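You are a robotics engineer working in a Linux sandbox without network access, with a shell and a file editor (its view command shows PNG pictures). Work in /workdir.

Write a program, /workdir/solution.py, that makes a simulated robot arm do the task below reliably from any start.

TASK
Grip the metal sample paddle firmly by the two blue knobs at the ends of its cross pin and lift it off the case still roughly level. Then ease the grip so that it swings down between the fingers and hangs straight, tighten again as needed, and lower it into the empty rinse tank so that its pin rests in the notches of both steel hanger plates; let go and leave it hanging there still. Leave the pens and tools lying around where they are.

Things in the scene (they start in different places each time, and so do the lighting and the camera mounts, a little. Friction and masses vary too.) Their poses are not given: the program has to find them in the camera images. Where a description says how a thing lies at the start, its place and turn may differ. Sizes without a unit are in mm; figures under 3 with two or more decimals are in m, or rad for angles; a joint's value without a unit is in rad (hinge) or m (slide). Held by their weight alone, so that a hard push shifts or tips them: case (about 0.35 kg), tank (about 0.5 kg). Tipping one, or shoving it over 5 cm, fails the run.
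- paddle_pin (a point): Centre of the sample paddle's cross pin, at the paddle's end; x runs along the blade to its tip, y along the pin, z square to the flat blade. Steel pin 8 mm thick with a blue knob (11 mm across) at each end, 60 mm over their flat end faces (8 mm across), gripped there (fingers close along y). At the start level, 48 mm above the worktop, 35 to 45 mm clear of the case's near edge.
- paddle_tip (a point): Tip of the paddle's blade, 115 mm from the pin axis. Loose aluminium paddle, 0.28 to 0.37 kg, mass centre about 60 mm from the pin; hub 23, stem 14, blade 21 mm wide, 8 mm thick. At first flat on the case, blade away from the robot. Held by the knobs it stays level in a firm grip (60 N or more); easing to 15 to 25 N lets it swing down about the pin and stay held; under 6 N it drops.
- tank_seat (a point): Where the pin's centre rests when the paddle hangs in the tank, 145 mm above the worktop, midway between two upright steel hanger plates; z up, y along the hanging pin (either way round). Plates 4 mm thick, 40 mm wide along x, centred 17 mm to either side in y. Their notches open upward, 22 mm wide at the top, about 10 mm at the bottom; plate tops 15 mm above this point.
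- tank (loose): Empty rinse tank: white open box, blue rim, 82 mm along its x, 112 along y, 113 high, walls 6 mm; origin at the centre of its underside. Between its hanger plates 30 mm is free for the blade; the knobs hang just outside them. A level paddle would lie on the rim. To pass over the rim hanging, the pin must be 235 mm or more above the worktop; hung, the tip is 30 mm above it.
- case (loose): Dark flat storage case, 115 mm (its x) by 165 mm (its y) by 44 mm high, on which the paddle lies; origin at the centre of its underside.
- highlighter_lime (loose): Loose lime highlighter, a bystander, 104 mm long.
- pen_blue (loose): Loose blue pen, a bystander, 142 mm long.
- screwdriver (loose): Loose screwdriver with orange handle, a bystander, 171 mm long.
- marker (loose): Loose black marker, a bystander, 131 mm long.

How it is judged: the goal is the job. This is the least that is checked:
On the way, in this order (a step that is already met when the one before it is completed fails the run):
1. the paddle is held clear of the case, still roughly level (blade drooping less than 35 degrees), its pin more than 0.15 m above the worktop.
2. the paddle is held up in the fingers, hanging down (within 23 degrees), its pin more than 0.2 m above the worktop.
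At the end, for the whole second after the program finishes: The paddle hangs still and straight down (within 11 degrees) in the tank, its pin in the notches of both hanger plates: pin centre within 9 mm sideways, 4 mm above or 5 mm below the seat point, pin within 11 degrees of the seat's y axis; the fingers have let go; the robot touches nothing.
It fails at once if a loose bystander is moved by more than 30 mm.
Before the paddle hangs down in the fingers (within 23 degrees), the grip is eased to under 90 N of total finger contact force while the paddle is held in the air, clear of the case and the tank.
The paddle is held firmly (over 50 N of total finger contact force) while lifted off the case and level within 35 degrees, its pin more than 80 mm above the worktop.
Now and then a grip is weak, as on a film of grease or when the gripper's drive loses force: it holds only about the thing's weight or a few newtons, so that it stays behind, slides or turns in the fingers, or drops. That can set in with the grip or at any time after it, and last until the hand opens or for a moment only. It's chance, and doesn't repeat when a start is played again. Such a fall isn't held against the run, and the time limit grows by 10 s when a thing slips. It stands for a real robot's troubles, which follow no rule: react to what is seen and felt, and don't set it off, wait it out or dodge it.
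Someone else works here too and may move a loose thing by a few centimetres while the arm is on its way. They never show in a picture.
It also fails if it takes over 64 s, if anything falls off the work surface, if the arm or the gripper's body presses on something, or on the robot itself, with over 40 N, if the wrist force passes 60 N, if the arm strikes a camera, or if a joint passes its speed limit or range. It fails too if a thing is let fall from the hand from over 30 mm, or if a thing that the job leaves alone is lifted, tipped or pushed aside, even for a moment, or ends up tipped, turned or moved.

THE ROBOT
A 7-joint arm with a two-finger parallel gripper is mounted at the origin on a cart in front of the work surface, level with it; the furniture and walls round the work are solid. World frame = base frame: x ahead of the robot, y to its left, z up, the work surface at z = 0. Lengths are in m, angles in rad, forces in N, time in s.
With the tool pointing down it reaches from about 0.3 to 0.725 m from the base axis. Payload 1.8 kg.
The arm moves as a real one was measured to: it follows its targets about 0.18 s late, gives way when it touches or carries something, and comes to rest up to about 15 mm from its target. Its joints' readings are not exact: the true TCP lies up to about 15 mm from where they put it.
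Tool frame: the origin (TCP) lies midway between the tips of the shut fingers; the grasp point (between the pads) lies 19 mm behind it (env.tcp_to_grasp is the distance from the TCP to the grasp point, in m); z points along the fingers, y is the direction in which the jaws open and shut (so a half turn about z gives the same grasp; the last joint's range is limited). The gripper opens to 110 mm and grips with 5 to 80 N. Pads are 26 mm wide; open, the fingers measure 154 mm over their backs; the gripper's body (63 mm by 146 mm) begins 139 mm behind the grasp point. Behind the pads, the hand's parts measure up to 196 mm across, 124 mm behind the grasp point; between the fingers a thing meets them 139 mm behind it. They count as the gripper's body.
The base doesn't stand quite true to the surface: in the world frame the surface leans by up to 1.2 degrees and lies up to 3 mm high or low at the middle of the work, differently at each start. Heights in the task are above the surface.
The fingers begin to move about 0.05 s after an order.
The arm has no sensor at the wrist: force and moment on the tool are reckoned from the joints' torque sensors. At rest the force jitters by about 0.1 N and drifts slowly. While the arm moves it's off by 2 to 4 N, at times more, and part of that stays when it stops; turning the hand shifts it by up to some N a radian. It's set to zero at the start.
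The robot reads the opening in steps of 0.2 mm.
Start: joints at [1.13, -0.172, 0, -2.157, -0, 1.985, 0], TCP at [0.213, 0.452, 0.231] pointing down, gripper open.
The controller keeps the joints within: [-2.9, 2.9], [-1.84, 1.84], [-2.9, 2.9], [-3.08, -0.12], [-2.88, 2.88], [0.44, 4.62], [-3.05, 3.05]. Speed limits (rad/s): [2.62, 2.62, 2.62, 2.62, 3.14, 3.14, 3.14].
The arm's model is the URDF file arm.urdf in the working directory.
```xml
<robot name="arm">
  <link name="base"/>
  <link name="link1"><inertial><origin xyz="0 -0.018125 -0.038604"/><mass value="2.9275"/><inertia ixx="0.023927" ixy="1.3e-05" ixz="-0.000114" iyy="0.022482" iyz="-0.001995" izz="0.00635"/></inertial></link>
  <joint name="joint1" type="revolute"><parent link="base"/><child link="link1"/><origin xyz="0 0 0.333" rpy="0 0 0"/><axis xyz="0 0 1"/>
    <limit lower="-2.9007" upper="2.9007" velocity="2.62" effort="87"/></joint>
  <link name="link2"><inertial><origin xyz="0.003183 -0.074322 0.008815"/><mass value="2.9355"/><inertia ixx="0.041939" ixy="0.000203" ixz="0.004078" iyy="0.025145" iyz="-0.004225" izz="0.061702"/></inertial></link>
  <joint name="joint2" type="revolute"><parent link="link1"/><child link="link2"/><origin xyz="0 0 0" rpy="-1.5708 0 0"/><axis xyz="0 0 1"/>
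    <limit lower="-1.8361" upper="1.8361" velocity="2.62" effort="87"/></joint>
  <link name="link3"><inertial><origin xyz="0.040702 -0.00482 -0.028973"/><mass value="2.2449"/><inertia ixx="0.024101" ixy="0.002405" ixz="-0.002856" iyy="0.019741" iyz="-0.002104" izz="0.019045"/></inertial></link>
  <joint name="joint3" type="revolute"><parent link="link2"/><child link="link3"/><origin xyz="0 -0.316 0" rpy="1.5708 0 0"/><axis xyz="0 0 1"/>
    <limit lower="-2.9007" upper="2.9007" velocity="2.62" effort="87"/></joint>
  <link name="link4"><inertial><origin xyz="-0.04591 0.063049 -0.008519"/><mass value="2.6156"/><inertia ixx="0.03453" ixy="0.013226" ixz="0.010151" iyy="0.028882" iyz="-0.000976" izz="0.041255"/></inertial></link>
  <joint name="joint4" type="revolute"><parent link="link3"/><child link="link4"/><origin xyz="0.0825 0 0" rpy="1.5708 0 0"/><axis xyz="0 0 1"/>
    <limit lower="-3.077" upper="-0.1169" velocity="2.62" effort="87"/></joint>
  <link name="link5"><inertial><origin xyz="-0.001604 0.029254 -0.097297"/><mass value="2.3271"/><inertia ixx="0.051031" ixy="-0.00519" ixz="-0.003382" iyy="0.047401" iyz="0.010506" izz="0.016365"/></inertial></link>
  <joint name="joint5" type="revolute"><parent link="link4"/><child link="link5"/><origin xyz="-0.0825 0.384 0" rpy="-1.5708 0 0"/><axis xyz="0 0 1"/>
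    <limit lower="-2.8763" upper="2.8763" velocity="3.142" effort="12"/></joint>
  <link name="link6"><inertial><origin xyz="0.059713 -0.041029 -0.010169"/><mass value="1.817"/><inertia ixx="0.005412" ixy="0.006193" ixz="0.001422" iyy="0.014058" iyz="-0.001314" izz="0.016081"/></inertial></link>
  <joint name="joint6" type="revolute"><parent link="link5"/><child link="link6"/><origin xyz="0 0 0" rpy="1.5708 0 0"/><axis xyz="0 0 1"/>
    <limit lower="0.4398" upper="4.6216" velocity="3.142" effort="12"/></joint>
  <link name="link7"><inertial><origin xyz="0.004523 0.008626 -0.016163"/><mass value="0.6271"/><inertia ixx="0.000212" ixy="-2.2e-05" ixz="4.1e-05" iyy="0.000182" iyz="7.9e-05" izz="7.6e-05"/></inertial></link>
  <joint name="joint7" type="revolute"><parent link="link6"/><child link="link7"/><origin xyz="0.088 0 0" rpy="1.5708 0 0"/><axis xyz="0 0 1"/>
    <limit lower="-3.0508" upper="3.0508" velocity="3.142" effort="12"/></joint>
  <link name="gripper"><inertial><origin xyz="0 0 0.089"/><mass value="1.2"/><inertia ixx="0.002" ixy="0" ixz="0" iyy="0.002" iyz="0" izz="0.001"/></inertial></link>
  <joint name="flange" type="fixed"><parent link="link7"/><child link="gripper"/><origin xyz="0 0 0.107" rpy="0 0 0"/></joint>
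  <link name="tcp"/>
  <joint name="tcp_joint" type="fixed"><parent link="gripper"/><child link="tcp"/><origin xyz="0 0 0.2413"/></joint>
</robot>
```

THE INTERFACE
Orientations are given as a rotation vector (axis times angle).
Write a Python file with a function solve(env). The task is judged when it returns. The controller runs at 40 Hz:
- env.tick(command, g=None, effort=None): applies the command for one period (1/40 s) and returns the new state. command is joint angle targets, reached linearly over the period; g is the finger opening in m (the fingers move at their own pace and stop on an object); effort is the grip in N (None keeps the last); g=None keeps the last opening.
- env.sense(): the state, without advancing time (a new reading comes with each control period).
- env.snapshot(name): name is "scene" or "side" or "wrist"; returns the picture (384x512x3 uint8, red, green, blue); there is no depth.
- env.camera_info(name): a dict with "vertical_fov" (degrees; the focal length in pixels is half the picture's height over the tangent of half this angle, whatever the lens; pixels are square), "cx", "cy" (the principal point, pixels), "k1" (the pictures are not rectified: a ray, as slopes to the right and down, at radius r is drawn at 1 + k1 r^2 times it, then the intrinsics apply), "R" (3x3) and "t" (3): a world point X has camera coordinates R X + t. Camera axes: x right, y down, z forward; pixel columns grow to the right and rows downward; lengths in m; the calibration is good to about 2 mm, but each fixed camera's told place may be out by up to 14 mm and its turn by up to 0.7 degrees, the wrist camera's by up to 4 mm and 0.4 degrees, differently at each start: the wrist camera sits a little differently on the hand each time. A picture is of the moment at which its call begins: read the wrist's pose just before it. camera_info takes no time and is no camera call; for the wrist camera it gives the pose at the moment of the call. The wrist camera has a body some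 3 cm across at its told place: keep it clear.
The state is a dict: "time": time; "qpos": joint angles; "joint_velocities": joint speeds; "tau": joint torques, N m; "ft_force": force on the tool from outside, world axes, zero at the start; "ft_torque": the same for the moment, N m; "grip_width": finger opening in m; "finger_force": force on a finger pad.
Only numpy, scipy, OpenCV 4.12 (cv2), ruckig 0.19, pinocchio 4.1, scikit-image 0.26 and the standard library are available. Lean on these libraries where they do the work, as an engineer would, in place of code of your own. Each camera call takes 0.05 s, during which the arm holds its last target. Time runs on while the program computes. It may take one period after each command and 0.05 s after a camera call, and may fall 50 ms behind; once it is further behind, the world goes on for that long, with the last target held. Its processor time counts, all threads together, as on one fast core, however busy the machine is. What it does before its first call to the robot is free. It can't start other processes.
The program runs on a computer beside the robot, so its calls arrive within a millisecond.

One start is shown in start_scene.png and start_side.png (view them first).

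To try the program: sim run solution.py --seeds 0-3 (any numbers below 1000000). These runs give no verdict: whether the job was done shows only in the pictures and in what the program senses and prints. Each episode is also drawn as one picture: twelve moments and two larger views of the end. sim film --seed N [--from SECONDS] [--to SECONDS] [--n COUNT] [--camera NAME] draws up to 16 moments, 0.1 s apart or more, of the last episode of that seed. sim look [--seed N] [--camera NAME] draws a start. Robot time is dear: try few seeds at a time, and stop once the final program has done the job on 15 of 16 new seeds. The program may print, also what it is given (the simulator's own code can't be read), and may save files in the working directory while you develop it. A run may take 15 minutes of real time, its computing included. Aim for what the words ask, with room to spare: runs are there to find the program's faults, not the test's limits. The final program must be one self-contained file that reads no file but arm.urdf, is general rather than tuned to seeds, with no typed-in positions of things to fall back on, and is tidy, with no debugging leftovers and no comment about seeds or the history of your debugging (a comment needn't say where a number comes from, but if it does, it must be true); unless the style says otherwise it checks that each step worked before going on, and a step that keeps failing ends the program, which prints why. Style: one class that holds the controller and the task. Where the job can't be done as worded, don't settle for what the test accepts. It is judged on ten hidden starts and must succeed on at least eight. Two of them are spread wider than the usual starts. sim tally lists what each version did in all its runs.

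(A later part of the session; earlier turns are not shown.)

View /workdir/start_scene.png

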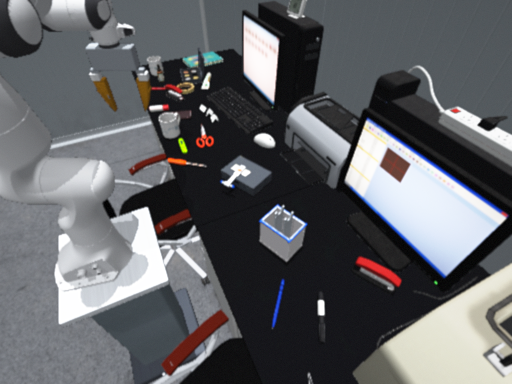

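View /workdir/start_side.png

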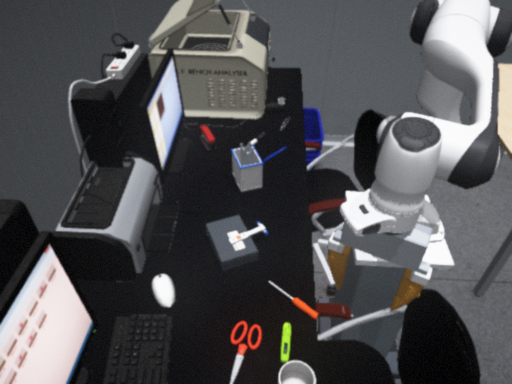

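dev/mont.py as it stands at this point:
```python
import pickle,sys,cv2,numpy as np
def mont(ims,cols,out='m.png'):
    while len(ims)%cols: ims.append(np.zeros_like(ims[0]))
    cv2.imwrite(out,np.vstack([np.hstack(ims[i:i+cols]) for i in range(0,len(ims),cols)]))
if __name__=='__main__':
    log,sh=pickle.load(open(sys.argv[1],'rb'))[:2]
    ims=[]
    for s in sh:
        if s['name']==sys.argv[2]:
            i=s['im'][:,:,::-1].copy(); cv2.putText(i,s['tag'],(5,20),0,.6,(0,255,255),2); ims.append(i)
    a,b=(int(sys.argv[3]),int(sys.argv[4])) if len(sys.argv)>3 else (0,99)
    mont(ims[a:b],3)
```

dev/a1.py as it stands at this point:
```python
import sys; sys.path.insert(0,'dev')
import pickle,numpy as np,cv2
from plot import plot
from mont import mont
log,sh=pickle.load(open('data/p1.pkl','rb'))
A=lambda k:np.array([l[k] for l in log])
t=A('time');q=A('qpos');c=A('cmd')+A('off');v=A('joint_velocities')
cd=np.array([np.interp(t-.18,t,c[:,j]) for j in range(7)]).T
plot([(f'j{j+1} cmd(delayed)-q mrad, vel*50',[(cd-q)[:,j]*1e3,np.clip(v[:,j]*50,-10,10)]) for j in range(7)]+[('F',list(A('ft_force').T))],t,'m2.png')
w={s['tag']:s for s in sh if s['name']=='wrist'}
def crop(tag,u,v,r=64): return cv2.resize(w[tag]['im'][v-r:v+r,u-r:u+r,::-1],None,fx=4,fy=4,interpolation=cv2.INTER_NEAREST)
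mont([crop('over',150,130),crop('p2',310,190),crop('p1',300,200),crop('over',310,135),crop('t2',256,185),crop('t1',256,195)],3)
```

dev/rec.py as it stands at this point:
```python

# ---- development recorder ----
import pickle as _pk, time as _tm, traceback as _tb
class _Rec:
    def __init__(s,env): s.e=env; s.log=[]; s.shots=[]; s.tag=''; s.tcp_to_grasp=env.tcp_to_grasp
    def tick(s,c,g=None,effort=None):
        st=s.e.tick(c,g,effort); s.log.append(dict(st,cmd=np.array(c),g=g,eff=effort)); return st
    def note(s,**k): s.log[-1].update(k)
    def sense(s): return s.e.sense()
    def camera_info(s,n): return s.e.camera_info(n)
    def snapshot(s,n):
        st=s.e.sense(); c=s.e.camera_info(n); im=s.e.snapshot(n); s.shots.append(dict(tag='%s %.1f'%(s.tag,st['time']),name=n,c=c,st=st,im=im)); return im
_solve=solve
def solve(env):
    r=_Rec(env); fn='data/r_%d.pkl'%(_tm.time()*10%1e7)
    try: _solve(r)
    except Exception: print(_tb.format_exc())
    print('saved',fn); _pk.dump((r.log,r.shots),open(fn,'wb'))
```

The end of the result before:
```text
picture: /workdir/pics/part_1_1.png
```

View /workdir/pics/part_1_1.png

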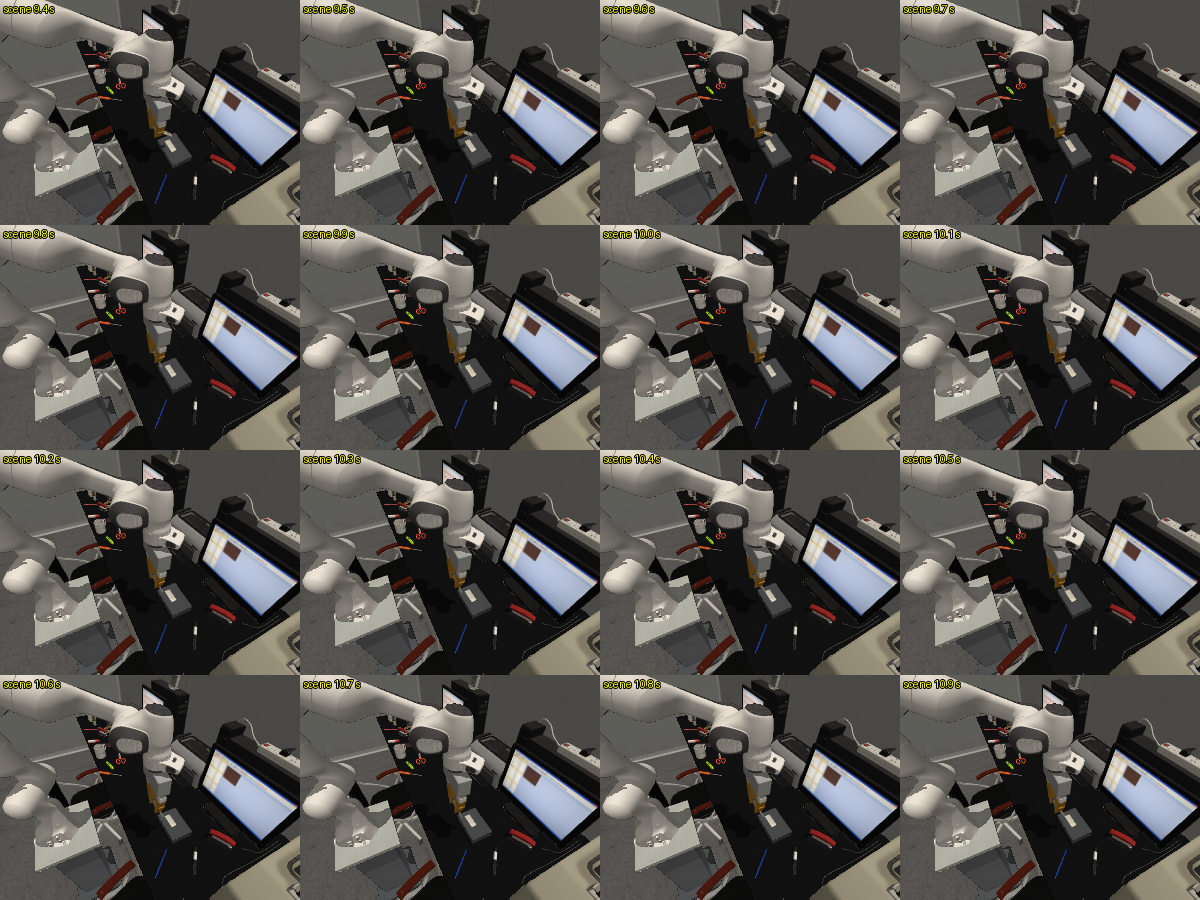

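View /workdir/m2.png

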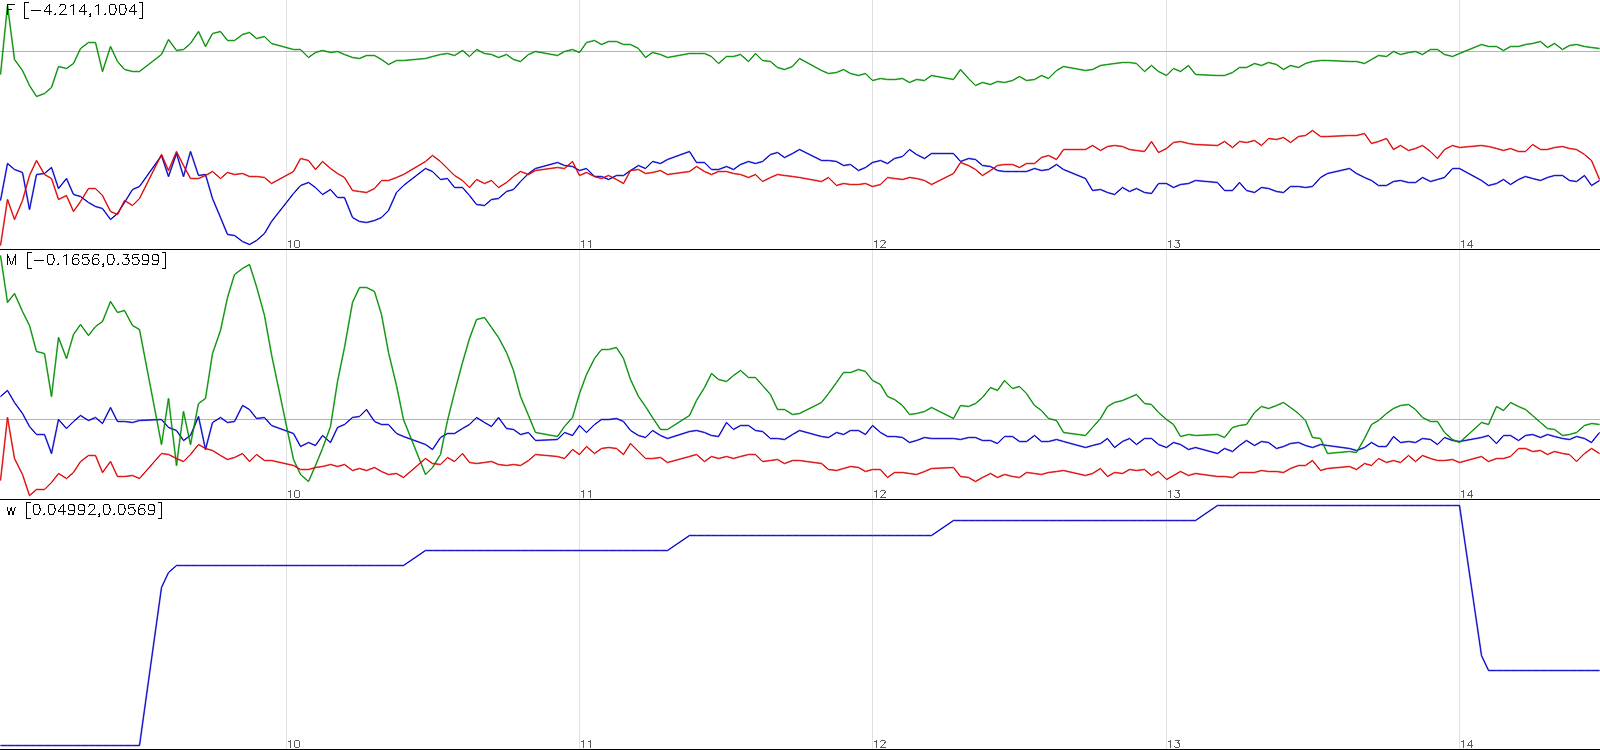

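```bash
cd /workdir; cat > dev/v2.py <<'E'
import sys;sys.path.insert(0,'dev')
import pickle,numpy as np,cv2,pinocchio as pin
from mont import mont
from scipy.ndimage import map_coordinates
np.set_printoptions(precision=2,suppress=True,linewidth=160)
m=pin.buildModelFromUrdf('arm.urdf');d=m.createData()
def fk(q):
    pin.framesForwardKinematics(m,d,q);return d.oMf[m.getFrameId('tcp')].homogeneous.copy()
def KD(c):
    f=192/np.tan(np.radians(c['vertical_fov']/2));return np.array([[f,0,c['cx']],[0,f,c['cy']],[0,0,1]]),np.array([c['k1'],0,0,0])
def proj(c,X):
    K,D=KD(c);return cv2.projectPoints(np.array(X,float).reshape(-1,3),cv2.Rodrigues(c['R'])[0],c['t'],K,D)[0].reshape(-1,2)
log,sh=pickle.load(open('data/s1.pkl','rb'))
s=sh[2];p=np.array([.4341,-.2283,.0518]);a=np.radians(-5.4);X=np.array([np.cos(a),np.sin(a),0]);Y=np.array([-np.sin(a),np.cos(a),0])
ims=[]
for z in (0,.004):
    gx,gy=np.meshgrid(np.arange(-150,1300)*1e-4,np.arange(-350,350)*1e-4);uv=proj(s['c'],p+gx[...,None]*X+gy[...,None]*Y+[0,0,z]).reshape(*gx.shape,2).astype(np.float32)
    im=cv2.remap(s['im'][:,:,::-1].copy(),uv[...,0],uv[...,1],cv2.INTER_LINEAR)
    for k in range(-10,130,10): cv2.line(im,(150+k*10,0),(150+k*10,700),(0,200,0));cv2.putText(im,str(k),(152+k*10,15),0,.5,(0,255,255))
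    for k in range(-30,40,10): cv2.line(im,(0,350+k*10),(1450,350+k*10),(0,200,0))
    ims.append(im)
mont(ims,1)
ims=[]
l0,s0=pickle.load(open('data/p1.pkl','rb'));s0=[s for s in s0 if s['name']=='wrist']
for s in (s0[0],s0[1],s0[11],sh[0],sh[2],sh[24]):
    T=fk(s['st']['qpos']);w=s['st']['grip_width']/2
    P=np.array([[x,y,0,1] for x in (.013,-.013) for y in (-w,w)])@T.T;uv=proj(s['c'],P[:,:3])
    im=cv2.resize(s['im'][190:270,165:330,::-1],None,fx=5,fy=5,interpolation=cv2.INTER_NEAREST)
    for u,v in uv: cv2.circle(im,(int((u-165+.5)*5),int((v-190+.5)*5)),3,(0,255,0),-1)
    ims.append(im)
mont(ims,2,'m2.png')
E
python3 dev/v2.py
```

View /workdir/m.png

View /workdir/m2.png

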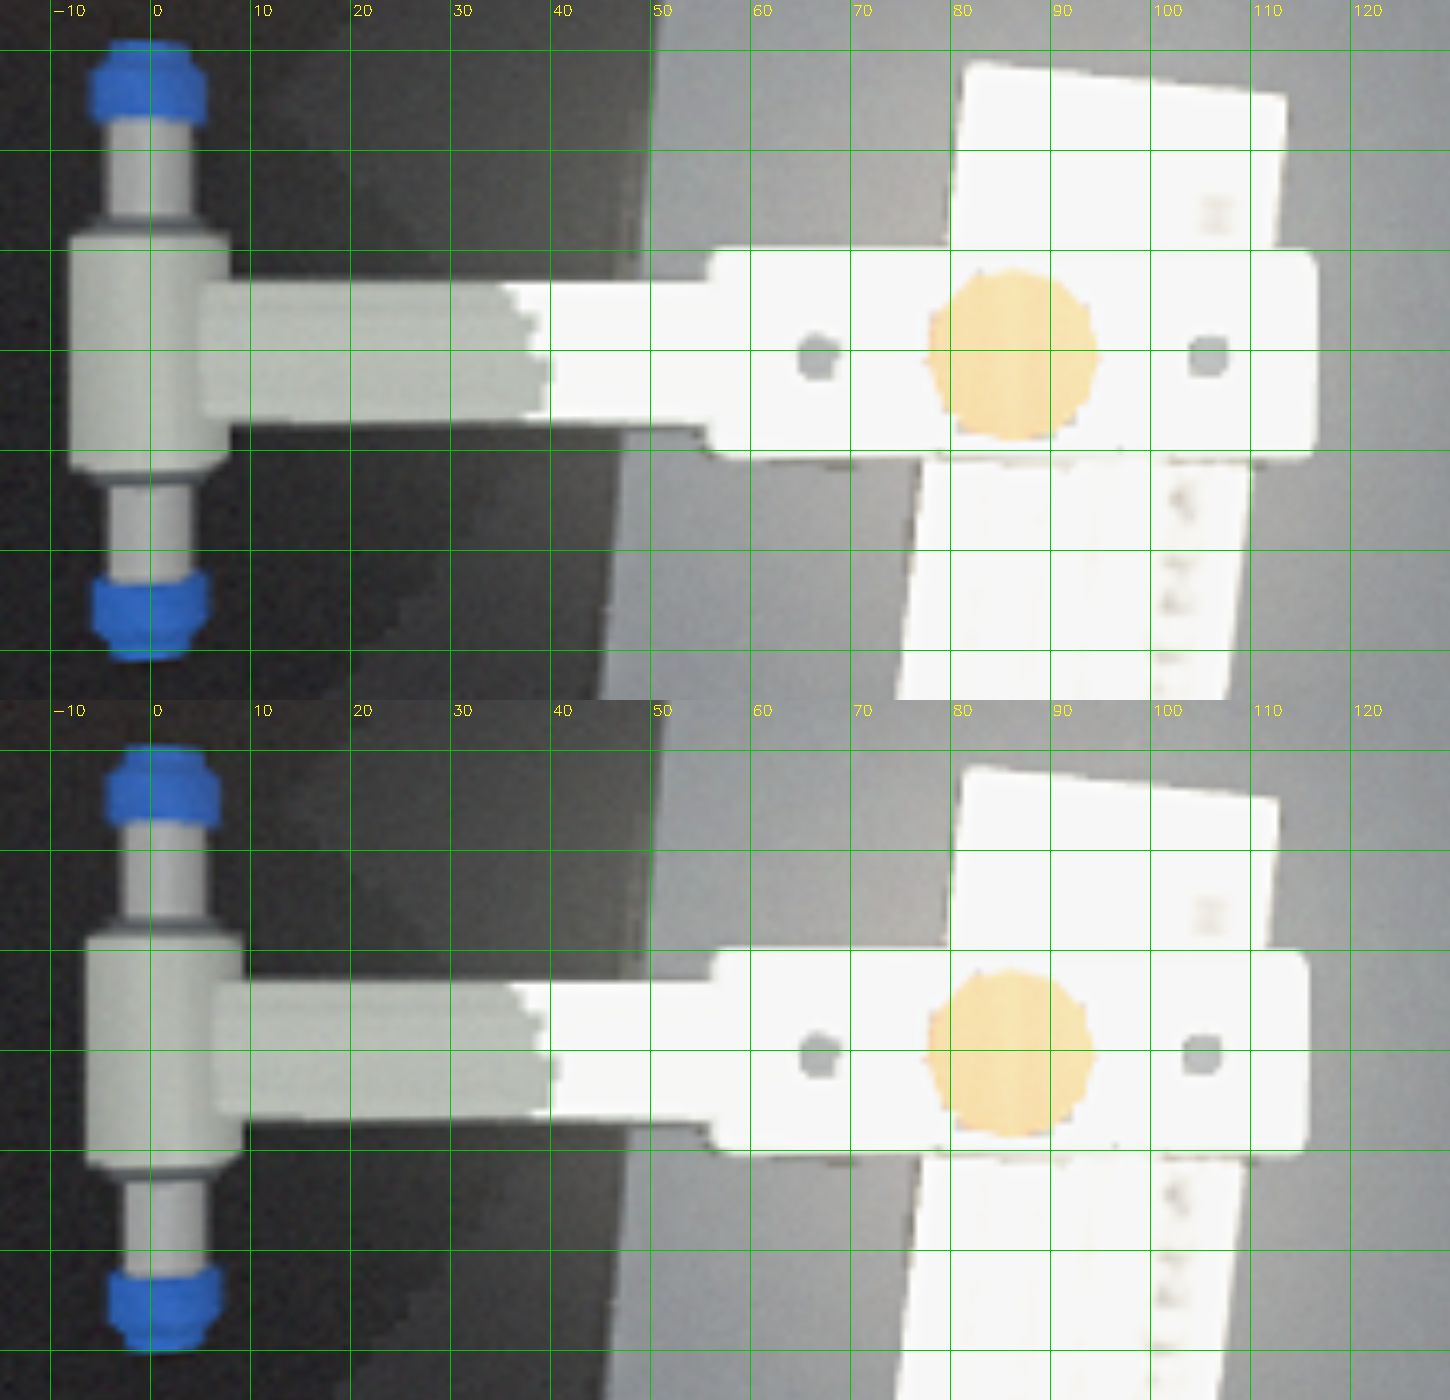

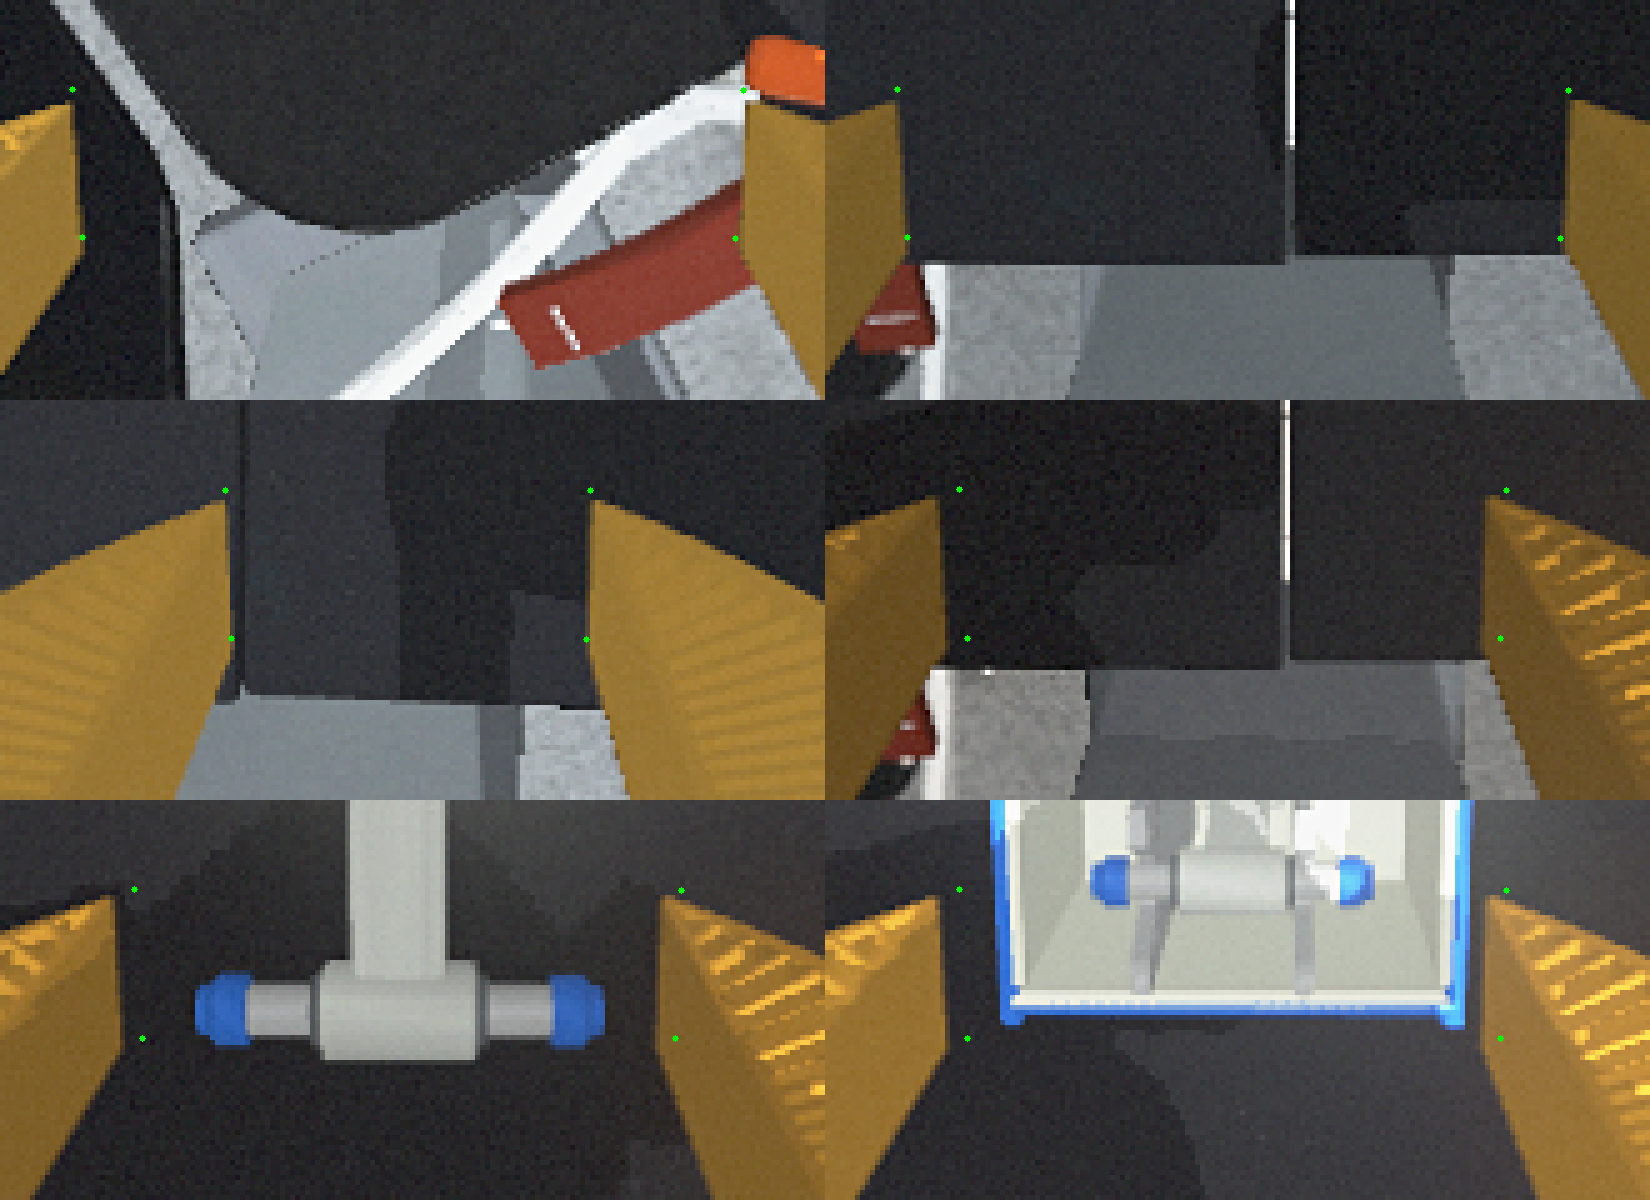

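```bash
cd /workdir; cat > dev/v3.py <<'E'
import sys;sys.path.insert(0,'dev')
exec(open('dev/v2.py').read().split("log,sh=")[0])
log,sh=pickle.load(open('data/s1.pkl','rb'))
for s in sh[2:]:
    c=s['c'];im=s['im'].astype(int);K,D=KD(c);o=-c['R'].T@c['t']
    def ray(uv): n=cv2.undistortPoints(np.array(uv,float).reshape(-1,1,2),K,D).reshape(-1,2);d=np.c_[n,np.ones(len(n))]@c['R'];return d/-d[:,2:]
    n,l,st,ce=cv2.connectedComponentsWithStats((im[...,2]-im[...,0]>70).astype(np.uint8))
    k=[i for i in range(1,n) if 12<st[i,4]<250 and max(st[i,2:4])<22 and 190<ce[i,0]<300 and 195<ce[i,1]<245]
    if len(k)!=2: print(s['tag'],len(k));continue
    k.sort(key=lambda i:ce[i,0]);a,b=ray(ce[k]);L=.0227+min(s['st']['grip_width'],.06)/2;p=o+(a+b)/2*L/np.linalg.norm(a-b);y=(a-b)/np.linalg.norm(a-b);x=np.cross(y,[0,0,1])
    w=(im[...,0]-im[...,2]>50);w[int(ce[k[0],1])-12:]=0;w[:,:228]=0;w[:,268:]=0;v,u=np.nonzero(w)
    T=fk(s['st']['qpos'])
    if not len(u): print(s['tag'],'nodisc');continue
    th=np.radians(np.arange(0,120,.1));P=p+np.outer(.085*np.cos(th)+.004*np.sin(th),x)+np.outer(-.085*np.sin(th)+.004*np.cos(th),[0,0,1]);uv=proj(c,P);i=np.argmin(abs(uv[:,1]-v.mean()))
    print(s['tag'],'inhand',T[:3,:3].T@(p-T[:3,3])*1e3,'theta %.1f'%np.degrees(th[i]),uv[i]-[u.mean(),v.mean()],len(u))
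E
python3 dev/v3.py
```

```text
at 5.6 inhand [  1.42  -0.47 -24.97] theta 3.2 [0.82 0.  ] 482
grip 6.7 inhand [  2.14  -3.31 -26.23] theta 5.7 [ 3.11 -0.  ] 473
lift1 7.8 inhand [  2.07  -3.38 -25.69] theta 16.1 [ 2.18 -0.03] 350
lift2 9.5 inhand [  2.07  -3.4  -25.53] theta 43.9 [0.86 0.03] 191
e30 9.9 inhand [  1.77  -3.44 -24.6 ] theta 71.1 [-0.4   0.03] 107
e30 10.4 inhand [  1.7   -3.43 -24.51] theta 66.8 [-0.36 -0.03] 118
e24 10.8 inhand [  1.74  -3.55 -24.68] theta 67.4 [-0.46  0.03] 115
e24 11.3 inhand [  1.75  -3.57 -24.63] theta 67.1 [-0.45  0.06] 119
e20 11.8 inhand [  1.96  -3.4  -25.05] theta 69.9 [-0.43  0.03] 108
e20 12.2 inhand [  1.94  -3.4  -25.01] theta 70.5 [-0.43  0.  ] 108
e16 12.7 inhand [  1.75  -3.41 -24.6 ] theta 73.9 [-0.52 -0.02] 99
e16 13.1 inhand [  1.75  -3.43 -24.52] theta 74.0 [-0.56 -0.05] 100
e13 13.6 inhand [  1.48  -3.43 -23.64] theta 77.3 [-0.55 -0.06] 92
e13 14.0 inhand [  1.44  -3.45 -23.55] theta 77.0 [-0.54  0.06] 93
t0.300 17.3 inhand [  1.94  -3.34 -25.23] theta 78.4 [-0.7  -0.05] 89
t0.285 18.3 inhand [  1.93  -3.35 -25.29] theta 77.9 [-0.49  0.05] 91
t0.220 19.3 inhand [  1.93  -3.35 -25.28] theta 78.5 [-0.45 -0.07] 84
t0.175 20.9 inhand [  1.88  -3.37 -25.18] theta 78.5 [-0.62  0.06] 89
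t0.150 22.3 inhand [  1.81  -3.37 -25.12] theta 78.3 [-0.64 -0.05] 88
low 23.3 inhand [  1.88  -3.35 -25.19] theta 78.9 [-0.84  0.01] 70
seat 24.4 inhand [  1.87  -3.35 -25.18] theta 79.0 [-0.74 -0.06] 63
open 25.0 inhand [ -4.84  -2.95 -10.27] theta 80.6 [-0.76  0.02] 75
end 26.2 inhand [-3.68 -2.2  66.88] theta 82.3 [-0.57 -0.05] 40
end 26.5 inhand [-3.   -2.2  67.33] theta 94.1 [-0.45 -0.03] 20
end 26.9 inhand [-3.25 -2.29 67.28] theta 89.8 [-0.24 -0.  ] 28
end 27.2 inhand [-3.62 -2.29 67.91] theta 86.7 [-0.42 -0.05] 31
```

```bash
cd /workdir; cat > dev/head.py <<'E'
"""Pick a sample paddle up by its knobs, let it swing down, and hang it in the rinse tank.

Everything is measured with the wrist camera, close to where it is needed, so that the errors of
the joint readings and of the camera mount cancel. Poses are pinocchio SE3s. The hand's frame has
its origin at the grasp point, z up (against the fingers) and x towards the camera; the paddle's is
that of its pin, x along the blade; the tank's has its origin at the centre of the rim.
"""
import itertools

import cv2
import numpy as np
import pinocchio as pin
from ruckig import InputParameter, Ruckig, Synchronization, Trajectory
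from scipy.ndimage import map_coordinates
from scipy.optimize import least_squares
from scipy.spatial.transform import Rotation

DT = 1 / 40
UP = np.array([0.0, 0.0, 1.0])

# Approximate impedance (in the joints and at the flange) and friction of the arm's own controller.
JOINT_STIFFNESS = np.diag([30.0, 24, 38, 20, 26, 20, 8])
JOINT_DAMPING = np.diag([4.0, 6, 5, 5, 3, 2, 1])
FLANGE_STIFFNESS = np.diag([380.0] * 3 + [17.0] * 3)
FLANGE_DAMPING = np.diag([39.0] * 3 + [2.2] * 3)
JOINT_FRICTION = np.array([0.68, 0.72, 0.34, 0.8, 0.34, 0.3, 0.42])

# Paddle, tank and fingers (m).
PIN_LENGTH, KNOB_START, PIN_HEIGHT = 0.060, 0.0227, 0.048
BLADE_START, BLADE_END, HALF_THICKNESS = 0.055, 0.115, 0.004
HALF_STEM, HALF_BLADE, DISC_AT = 0.007, 0.0105, 0.085
RIM_HALF, RIM_HEIGHT, SEAT_HEIGHT = np.array([0.041, 0.056]), 0.113, 0.145
HALF_FINGERTIP = 0.0135
PADDLE_WEIGHT = 3.2

OPEN, SHUT = 0.088, 0.040


class PaddleHanger:
    """Servo, perception and task."""

    def __init__(self, env):
        self.env = env
        self.model = pin.buildModelFromUrdf("arm.urdf")
        self.data = self.model.createData()
        self.tcp = self.model.getFrameId("tcp")
        self.flange = self.model.getFrameId("gripper")
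        self.tcp_to_hand = pin.SE3(np.diag([1.0, -1, -1]), -env.tcp_to_grasp * UP)
        cv2.setNumThreads(1)

        self.state = env.sense()
        self.joints = np.array(self.state["qpos"])
        self.target = self.coordinates(self.hand_at(self.joints))
        self.recent = [(self.joints, np.zeros(7))] * 4
        self.integral = np.zeros(7)
        self.force = np.zeros(3)
        self.opening, self.effort = OPEN, 20.0
        self.holding = False

        self.camera_shift = np.zeros(3)
        self.paddle = self.tank = self.grasp = None

    # ------------------------------------------------------------------ servo

    @staticmethod
    def pose(position, yaw=0.0, pitch=0.0, roll=0.0):
        """A positive pitch dips the x axis."""
        return pin.SE3(pin.rpy.rpyToMatrix(roll, pitch, yaw), np.array(position, float))

    @staticmethod
    def coordinates(pose):
        """Position, yaw, pitch and roll."""
        return np.r_[pose.translation, pin.rpy.matrixToRpy(pose.rotation)[::-1]]

    def hand_at(self, joints):
        pin.framesForwardKinematics(self.model, self.data, np.asarray(joints))
        return self.data.oMf[self.tcp] * self.tcp_to_hand

    def jacobian(self, joints, frame):
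        return pin.computeFrameJacobian(self.model, self.data, joints, frame, pin.LOCAL_WORLD_ALIGNED)

    def inverse_kinematics(self, hand):
        """The joints next to the present ones that put the hand there, with the elbow upright."""
        goal = hand * self.tcp_to_hand.inverse()
        joints = self.joints.copy()
        for _ in range(3):
            tcp = self.hand_at(joints) * self.tcp_to_hand.inverse()
            error = np.r_[goal.translation - tcp.translation, pin.log3(goal.rotation @ tcp.rotation.T)]
            jac = self.jacobian(joints, self.tcp)
            jac[:, 2] = 0
            joints += jac.T @ np.linalg.solve(jac @ jac.T + 1e-4 * np.eye(6), error)
        return np.clip(joints, self.model.lowerPositionLimit + 0.06, self.model.upperPositionLimit - 0.06)

    def tick(self, stiff=True):
        """One period towards self.target, making up for the arm's lag, friction and load."""
        joints = self.inverse_kinematics(self.pose(self.target[:3], *self.target[3:]))
        speed = (joints - self.joints) / DT
        acceleration = (speed - self.recent[-1][1]) / DT
        self.joints = joints
        self.recent = self.recent[1:] + [(joints, speed)]
        error = self.recent[0][0] - self.state["qpos"]
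        speed_error = self.recent[1][1] - self.state["joint_velocities"]
        if stiff:
            self.integral = np.clip(self.integral + 3 * DT * np.clip(error, -0.004, 0.004), -0.02, 0.02)

        jac = self.jacobian(joints, self.flange)
        mass = np.triu(pin.crba(self.model, self.data, joints))
        torque = ((JOINT_DAMPING + jac.T @ FLANGE_DAMPING @ jac) @ (speed + 0.5 * speed_error)
                  + (mass + np.triu(mass, 1).T) @ acceleration
                  + JOINT_FRICTION * np.clip(speed / 0.01 + error / 0.0015, -1, 1)
                  + jac[2] * PADDLE_WEIGHT * self.holding)
        lead = np.linalg.solve(JOINT_STIFFNESS + jac.T @ FLANGE_STIFFNESS @ jac, torque)
        self.state = self.env.tick(joints + error + self.integral + lead, self.opening, self.effort)
        self.force += 0.4 * (self.state["ft_force"] - self.force)

    def wait(self, seconds, stiff=True):
        for _ in range(round(seconds / DT)):
            self.tick(stiff)

    def move(self, hand, speed=0.35, accel=0.8, touch=18.0, settle=0.3, stiff=True):
        """Move in a straight line; stop and return False if the force changes by over `touch` N."""
        order = InputParameter(6)
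        order.current_position = list(self.target)
        order.target_position = list(self.coordinates(hand))
        order.max_velocity = [speed] * 3 + [1.3, 0.6, 0.6]
        order.max_acceleration = [accel] * 3 + [3.0, 1.5, 1.5]
        order.max_jerk = [6 * accel] * 3 + [15.0, 8.0, 8.0]
        order.synchronization = Synchronization.Phase
        path = Trajectory(6)
        Ruckig(6).calculate(order, path)
        before = self.force.copy()
        for time in np.arange(DT, path.duration + DT + settle, DT):
            self.target = np.array(path.at_time(min(time, path.duration))[0])
            self.tick(stiff)
            if np.linalg.norm(self.force - before) > touch:
                return False
        return True

    # ------------------------------------------------------------------ camera

    def look(self):
        """Take a wrist picture and note where the hand and the camera were."""
        info = self.env.camera_info("wrist")
        self.state = self.env.sense()
        self.hand = self.hand_at(self.state["qpos"])
        self.image = self.env.snapshot("wrist")
        focal = self.image.shape[0] / 2 / np.tan(np.radians(info["vertical_fov"]) / 2)
        self.intrinsics = np.array([[focal, 0, info["cx"]], [0, focal, info["cy"]], [0, 0, 1]])
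        self.distortion = np.array([info["k1"], 0, 0, 0])
        self.view = np.array(info["R"])
        self.eye = -self.view.T @ info["t"] + self.hand.rotation @ self.camera_shift
        red, green, blue = np.moveaxis(self.image.astype(np.float32), 2, 0)
        self.grey = (red + green + blue) / 3
        self.warmth = red - blue
        self.blue = (blue - red > np.maximum(35, 0.3 * blue)).astype(np.uint8)

    def project(self, points):
        """Pixels (column, row) of world points; the last axis holds the coordinates."""
        local = (points - self.eye) @ self.view.T
        slopes = local[..., :2] / local[..., 2:]
        slopes *= 1 + self.distortion[0] * np.sum(slopes ** 2, axis=-1, keepdims=True)
        return slopes * self.intrinsics[0, 0] + self.intrinsics[:2, 2]

    def rays(self, pixels):
        """Sight lines through pixels, each scaled to drop by 1 m."""
        pixels = np.asarray(pixels, float).reshape(-1, 1, 2)
        slopes = cv2.undistortPoints(pixels, self.intrinsics, self.distortion)[:, 0]
        rays = np.c_[slopes, np.ones(len(slopes))] @ self.view
        return rays / -rays[:, 2:]

    @staticmethod
    def sample(channel, pixels):
        return map_coordinates(channel, [pixels[..., 1], pixels[..., 0]], order=1, mode="nearest")

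    def calibrate_camera(self):
        """Correct the camera's told place on the hand so that the fingertips appear where they are."""
        step = 0.0002
        along, across = np.arange(0, 0.022, step), np.arange(-0.065, 0.065, step)
        grid = np.stack(np.broadcast_arrays(along[:, None], across, -self.env.tcp_to_grasp), axis=-1)
        pixels = self.project(grid @ self.hand.rotation.T + self.hand.translation)
        hue = cv2.cvtColor(self.image, cv2.COLOR_RGB2HSV)[..., 0]
        warmth = self.sample(self.warmth * ((hue > 13) & (hue < 27)), pixels)
        finger = warmth > max(20, 0.5 * np.median(warmth[:20][:, abs(across) > 0.055]))
        corners = []
        for side in (-1, 1):
            beside = abs(across - side * self.state["grip_width"] / 2) < 0.009
            covered = finger[:25, beside].mean()
            if not 0.1 < covered < 0.9:
                return False
            edge = side * (self.state["grip_width"] / 2 + 0.009 * (1 - 2 * covered))
            depth = finger[:, abs(across - edge - side * 0.001) < 0.0005].mean() * len(along) * step
            corners.append([depth + 0.0005, edge, -self.env.tcp_to_grasp])
        eye = self.hand.actInv(self.eye)
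        scale = self.state["grip_width"] / (corners[1][1] - corners[0][1])
        seen = eye + scale * (np.mean(corners, axis=0) - eye)
        shift = np.array([HALF_FINGERTIP, 0, -self.env.tcp_to_grasp]) - seen
        if np.linalg.norm(shift) > 0.009:
            return False
        self.camera_shift += shift
        return True

    # ------------------------------------------------------------------ perception

    def find_tank(self, near=None):
        """Pose of the tank's rim, or None: match its outline seen from above, then fit its pixels."""
        step = 0.003
        centre, reach, height = ((near.translation[:2], 0.15, near.translation[2]) if near is not None
                                 else (self.eye[:2] - [0.03, 0], 0.42, RIM_HEIGHT))
        rows, columns = np.nonzero(self.blue)
        if len(rows) < 100:
            return None
        rays = self.rays(np.c_[columns, rows])[:, :2]
        cells = np.round((self.eye[:2] + rays * (self.eye[2] - height) - centre + reach) / step).astype(int)
        plan = np.zeros((int(2 * reach / step),) * 2, np.float32)
        cells = cells[np.all((cells >= 0) & (cells < len(plan)), axis=1)]
        plan[cells[:, 1], cells[:, 0]] = 1
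        plan = cv2.GaussianBlur(plan, (0, 0), 1.0)
        best = (0.0, None)
        for yaw in np.radians(np.arange(-90, 90, 6)):
            outline = np.zeros((51, 51), np.float32)
            box = cv2.boxPoints(((25, 25), tuple(2 * RIM_HALF / step), np.degrees(yaw)))
            cv2.polylines(outline, [np.round(box).astype(np.int32)], True, 1)
            _, score, _, cell = cv2.minMaxLoc(cv2.matchTemplate(plan, outline - outline.mean(), cv2.TM_CCORR))
            if score > best[0]:
                best = (score, np.r_[centre - reach + (np.array(cell) + 25) * step, height, yaw])
        fit = best[1]
        if fit is None:
            return None

        def in_tank(fit, rays):
            points = self.eye[:2] + rays * (self.eye[2] - fit[2]) - fit[:2]
            return points @ pin.rpy.rpyToMatrix(0, 0, fit[3])[:2, :2]

        def off_rim(fit, rays):
            return np.max(abs(in_tank(fit, rays)) - RIM_HALF, axis=1)

        for band in (0.009, 0.005, 0.004):
            rim = rays[abs(off_rim(fit, rays)) < band]
            if len(rim) < 100:
                return None
            fit = least_squares(off_rim, fit, args=(rim,), loss="soft_l1", f_scale=0.002, max_nfev=12).x
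        points = in_tank(fit, rim) / RIM_HALF
        bearings = np.unique(np.arctan2(points[:, 1], points[:, 0]) // np.radians(10))
        if len(bearings) < 18 or abs(fit[2] - RIM_HEIGHT) > 0.03:
            return None
        return self.pose(fit[:3], fit[3])

    def find_pins(self, axis=None):
        """Pairs of blue blobs that could be the knobs, as (centre, axis); level unless `axis` is given."""
        _, _, stats, centres = cv2.connectedComponentsWithStats(self.blue)
        small = (stats[:, 4] >= 8) & (stats[:, 2:4].max(axis=1) <= 24)
        if small.sum() < 2:
            return
        rays, sizes = self.rays(centres[small]), stats[small, 2:4].max(axis=1)
        spacing = KNOB_START + min(PIN_LENGTH, self.state["grip_width"]) / 2
        for i, j in itertools.combinations(range(len(rays)), 2):
            drop = spacing / np.linalg.norm(rays[i] - rays[j])
            size = 0.011 * self.intrinsics[0, 0] / drop
            if -0.04 < self.eye[2] - drop and all(0.55 * size < s < 1.5 * size + 1 for s in sizes[[i, j]]):
                yield self.eye + drop * (rays[i] + rays[j]) / 2, (rays[i] - rays[j]) * drop / spacing

    def blade_scores(self, centre, rotations):
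        """How well the blade's outline and its orange disc match the picture, for each attitude."""
        def pixels(x, y):
            local = np.stack(np.broadcast_arrays(x, y, HALF_THICKNESS), axis=-1)
            return self.project(centre + local @ rotations.transpose(0, 2, 1))

        def contrast(edge, inner):
            inward = inner - edge
            inward *= 1.3 / np.linalg.norm(inward, axis=-1, keepdims=True)
            step = self.sample(self.grey, edge + inward) - self.sample(self.grey, edge - inward)
            return np.tanh(step / 50).mean(axis=1)

        x = np.tile(np.r_[0.015:0.051:0.007, 0.060:0.113:0.0075], 2)
        y = np.where(x < BLADE_START, HALF_STEM, HALF_BLADE) * np.repeat([-1, 1], len(x) // 2)
        across = np.linspace(-0.007, 0.007, 5)
        sides = contrast(pixels(x, y), pixels(x, 0))
        tip = contrast(pixels(BLADE_END, across), pixels(BLADE_START, across))
        turn = np.linspace(0, 2 * np.pi, 12, endpoint=False)
        disc, around = (self.sample(self.warmth, pixels(DISC_AT + r * np.cos(turn), r * np.sin(turn))).mean(axis=1)
                        for r in (0.006, 0.0105))
        return sides + 0.5 * tip + np.tanh((disc - around) / 60)

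    def fit_blade(self, centre, axis, dips, rolls=(0.0,)):
        """Best score and pose of a paddle whose pin lies there, over dips (degrees) and sideways rolls."""
        yaw = np.arctan2(-axis[0], axis[1])
        angles = np.array([(yaw, np.radians(roll), np.radians(dip)) for roll in rolls for dip in dips])
        rotations = Rotation.from_euler("ZXY", angles).as_matrix()
        scores = self.blade_scores(centre, rotations)
        best = np.argmax(scores)
        return scores[best], pin.SE3(rotations[best], centre)

    def find_paddle(self, near=None):
        """Pose of the paddle where it lies, or None."""
        best = (0.6, None)
        for centre, axis in self.find_pins():
            if centre[2] < 0.19 and (near is None or np.linalg.norm((centre - near.translation)[:2]) < 0.12):
                for side in (1, -1):
                    best = max(best, self.fit_blade(centre, side * axis, np.arange(-30, 101, 2.0)),
                               key=lambda fit: fit[0])
        return best[1]

    def find_held_paddle(self):
        """Pose of the paddle between the fingers, or None."""
        for centre, axis in self.find_pins():
            if np.all(abs(self.hand.actInv(centre)) < [0.02, 0.008, 0.03]):
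                axis = axis * np.sign(axis @ self.hand.rotation[:, 1])
                _, coarse = self.fit_blade(centre, axis, np.arange(-6, 125, 1.0), (-2, 0, 2))
                dip = self.dip(coarse)
                rolls = np.arange(-5, 5.1, 0.4) if dip > 55 else (0.0,)
                self.score, paddle = self.fit_blade(centre, axis, dip + np.arange(-2, 2.1, 0.25), rolls)
                return paddle
        return None

    @staticmethod
    def dip(paddle):
        """Degrees by which the blade points below level: 90 when it hangs straight."""
        return np.degrees(np.arctan2(-paddle.rotation[2, 0], paddle.rotation[2, 2]))
E
cat > dev/off.py <<'E'
import sys;sys.path.insert(0,'dev')
import pickle,time,numpy as np
exec(open(sys.argv[1]).read().split('# ---- development')[0])
np.set_printoptions(precision=1,suppress=True,linewidth=200)
class Fake:
    tcp_to_grasp=.0189
    def sense(s): return s.s['st']
    def camera_info(s,n): return s.s['c']
    def snapshot(s,n): return s.s['im']
def show(T):
    if T is None: return 'None'
    y=T.rotation[:,1]; return '%s yaw %.1f roll %.1f dip %.1f'%(T.translation*1e3,np.degrees(np.arctan2(-y[0],y[1])),np.degrees(np.arcsin(y[2])),PaddleHanger.dip(T))
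if __name__=='__main__':
  for fn in sys.argv[2:]:
    sh=[s for s in pickle.load(open(fn,'rb'))[1] if s['name']=='wrist'];e=Fake();e.s=sh[0];h=PaddleHanger(e);tk=None
    for e.s in sh:
        h.look();o=e.s['tag']
        if e.s['st']['grip_width']>.07:
            ok=h.calibrate_camera();o+=' cal %s %s'%(ok,h.camera_shift*1e3);h.camera_shift[:]=0
            t=time.process_time();p=h.find_paddle();o+=' P '+show(p)+' (%.0fms)'%((time.process_time()-t)*1e3)
        else:
            t=time.process_time();p=h.find_held_paddle();o+=' H '+show(p)+' sc %.2f (%.0fms)'%(getattr(h,'score',0),(time.process_time()-t)*1e3)
        t=time.process_time();k=h.find_tank(tk);o+=' T '+show(k)[:34]+' (%.0fms)'%((time.process_time()-t)*1e3);tk=k if k is not None else tk;print(o)
E
OMP_NUM_THREADS=1 python3 dev/off.py dev/head.py data/p1.pkl data/s1.pkl
```

```text
start cal True [ 1.7  0.3 -1.4] P [479.1 203.5  56.3] yaw -32.6 roll 0.0 dip 0.0 (4ms) T None (26ms)
over cal True [ 1.6  0.1 -1. ] P [478.2 195.8  62.6] yaw -31.2 roll 0.0 dip 2.0 (3ms) T [505.2 -93.6 119.1] yaw 10.3 roll  (33ms)
p3 cal True [ 1.5  0.2 -1.5] P [478.4 198.8  57.8] yaw -31.3 roll 0.0 dip 0.0 (3ms) T None (21ms)
p2 cal True [ 1.5  0.2 -1.5] P [478.1 199.3  58.3] yaw -31.1 roll 0.0 dip 0.0 (3ms) T None (15ms)
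p1 cal True [ 1.6  0.2 -1.4] P [477.5 199.3  57.3] yaw -31.2 roll 0.0 dip 0.0 (3ms) T None (16ms)
up cal True [ 1.5  0.2 -1.5] P [479.2 198.6  58.5] yaw -31.1 roll 0.0 dip -4.0 (3ms) T None (18ms)
t3 cal True [ 1.7  0.  -0.9] P [478.4 190.6  65.3] yaw -31.5 roll 0.0 dip 0.0 (4ms) T [504.  -94.8 120.8] yaw 10.3 roll  (21ms)
t2 cal True [ 1.7  0.  -0.9] P [478.1 191.1  64.2] yaw -31.1 roll 0.0 dip 0.0 (3ms) T [503.6 -94.3 119.3] yaw 10.6 roll  (20ms)
t1 cal True [ 1.4  0.3 -1.8] P [477.6 192.2  62.6] yaw -31.3 roll 0.0 dip 0.0 (3ms) T [503.  -94.1 117.1] yaw 10.7 roll  (23ms)
t1b cal True [ 2.1  0.  -0.8] P [476.9 192.8  60. ] yaw -31.0 roll 0.0 dip 2.0 (3ms) T [503.6 -95.4 118. ] yaw 10.6 roll  (22ms)
g0.08 cal True [ 1.6  0.1 -1. ] P [477.3 191.1  65.5] yaw -31.2 roll 0.0 dip 0.0 (3ms) T [503.7 -94.8 119.2] yaw 10.3 roll  (21ms)
g0.06 H None sc 0.00 (1ms) T [504.2 -94.7 121. ] yaw 10.4 roll  (20ms)
g0.03 H None sc 0.00 (1ms) T [504.1 -94.6 121.5] yaw 10.6 roll  (20ms)
g0 H None sc 0.00 (1ms) T [504.  -94.7 121.4] yaw 10.6 roll  (20ms)
over 2.3 cal True [ 0.9 -3.4 -0.8] P [ 438.5 -226.5   60.5] yaw -5.4 roll 0.0 dip 2.0 (4ms) T [640.6 140.8 115.9] yaw -4.1 roll  (31ms)
pre 4.1 cal True [ 0.8 -3.3 -1.2] P [ 434.8 -229.3   54. ] yaw -5.8 roll 0.0 dip 0.0 (4ms) T None (16ms)
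at 5.6 cal True [ 0.8 -3.4 -1. ] P [ 434.8 -228.5   53.9] yaw -6.0 roll 0.0 dip 0.0 (3ms) T None (16ms)
grip 6.7 H [ 435.7 -225.7   55.5] yaw -8.4 roll 0.0 dip 2.5 sc 1.66 (6ms) T None (15ms)
lift1 7.8 H [ 435.6 -225.6   85.3] yaw -8.8 roll -0.0 dip 17.0 sc 1.84 (6ms) T None (15ms)
lift2 9.5 H [ 435.6 -225.9  246.5] yaw -8.8 roll -0.0 dip 45.0 sc 1.68 (6ms) T None (15ms)
e30 9.9 H [ 435.1 -225.7  245.2] yaw -8.2 roll -0.2 dip 71.3 sc 2.33 (10ms) T None (15ms)
e30 10.4 H [ 435.1 -225.7  245.1] yaw -8.1 roll -0.6 dip 67.0 sc 2.33 (10ms) T None (15ms)
e24 10.8 H [ 435.5 -225.8  246.3] yaw -8.2 roll -0.2 dip 67.8 sc 2.33 (10ms) T None (15ms)
e24 11.3 H [ 435.4 -225.8  246.2] yaw -8.2 roll -0.2 dip 67.2 sc 2.33 (10ms) T None (15ms)
e20 11.8 H [ 435.5 -225.9  245.8] yaw -8.2 roll -0.2 dip 70.3 sc 2.33 (10ms) T None (15ms)
e20 12.2 H [ 435.3 -225.8  245.6] yaw -8.1 roll -0.2 dip 70.8 sc 2.33 (10ms) T None (15ms)
e16 12.7 H [ 435.2 -225.8  245. ] yaw -8.5 roll -0.2 dip 74.2 sc 2.31 (9ms) T None (15ms)
e16 13.1 H [ 435.3 -225.8  245.2] yaw -8.4 roll -0.2 dip 74.2 sc 2.31 (10ms) T None (15ms)
e13 13.6 H [ 434.7 -225.7  243.9] yaw -8.5 roll 0.2 dip 77.5 sc 2.24 (10ms) T None (15ms)
e13 14.0 H [ 434.9 -225.7  244. ] yaw -8.4 roll 0.2 dip 77.2 sc 2.23 (10ms) T None (15ms)
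t0.300 17.3 H [642.3 144.4 305.7] yaw -8.0 roll -1.8 dip 78.0 sc 0.97 (10ms) T [641.3 140.4 114.8] yaw -4.2 roll  (20ms)
t0.285 18.3 H [647.9 138.6 318.1] yaw -7.7 roll 1.8 dip 101.0 sc 0.84 (10ms) T [640.2 140.3 111.3] yaw -4.5 roll  (20ms)
t0.220 19.3 H [647.7 138.7 300.8] yaw -8.0 roll -1.0 dip 78.2 sc 1.03 (10ms) T [640.9 140.3 113.5] yaw -4.5 roll  (19ms)
t0.175 20.9 H [647.8 138.8 236.7] yaw -8.2 roll -0.6 dip 78.0 sc 1.38 (10ms) T [640.5 141.  113.5] yaw -4.2 roll  (21ms)
t0.150 22.3 H [647.4 139.6 192.8] yaw -7.9 roll -0.6 dip 78.2 sc 1.59 (10ms) T [640.5 141.3 115.7] yaw -4.3 roll  (19ms)
low 23.3 H [647.6 139.8 171.3] yaw -7.8 roll -0.2 dip 79.5 sc 1.01 (10ms) T [639.7 141.7 113.5] yaw -4.3 roll  (21ms)
seat 24.4 H [646.8 139.8 162.5] yaw -7.8 roll 0.6 dip 79.8 sc 0.89 (10ms) T [639.6 141.6 113.3] yaw -4.2 roll  (24ms)
open 25.0 cal True [ 0.8 -3.3 -1.8] P [641.  140.  148.6] yaw -4.0 roll 0.0 dip 80.0 (3ms) T [639.9 141.9 114.4] yaw -4.5 roll  (23ms)
end 26.2 cal True [ 0.7 -3.3 -1.6] P None (3ms) T [640.  141.  113.3] yaw -4.3 roll  (22ms)
end 26.5 cal True [ 0.8 -3.3 -1.3] P [642.8 139.2 150.1] yaw 175.7 roll 0.0 dip 56.0 (4ms) T [640.3 140.7 113.7] yaw -4.0 roll  (22ms)
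end 26.9 cal True [ 0.7 -3.4 -1.5] P [642.3 139.2 149. ] yaw 175.6 roll 0.0 dip 56.0 (4ms) T [640.7 140.9 114.4] yaw -4.1 roll  (22ms)
end 27.2 cal True [ 0.8 -3.3 -1.3] P None (3ms) T [640.7 141.  114.5] yaw -4.3 roll  (21ms)
```

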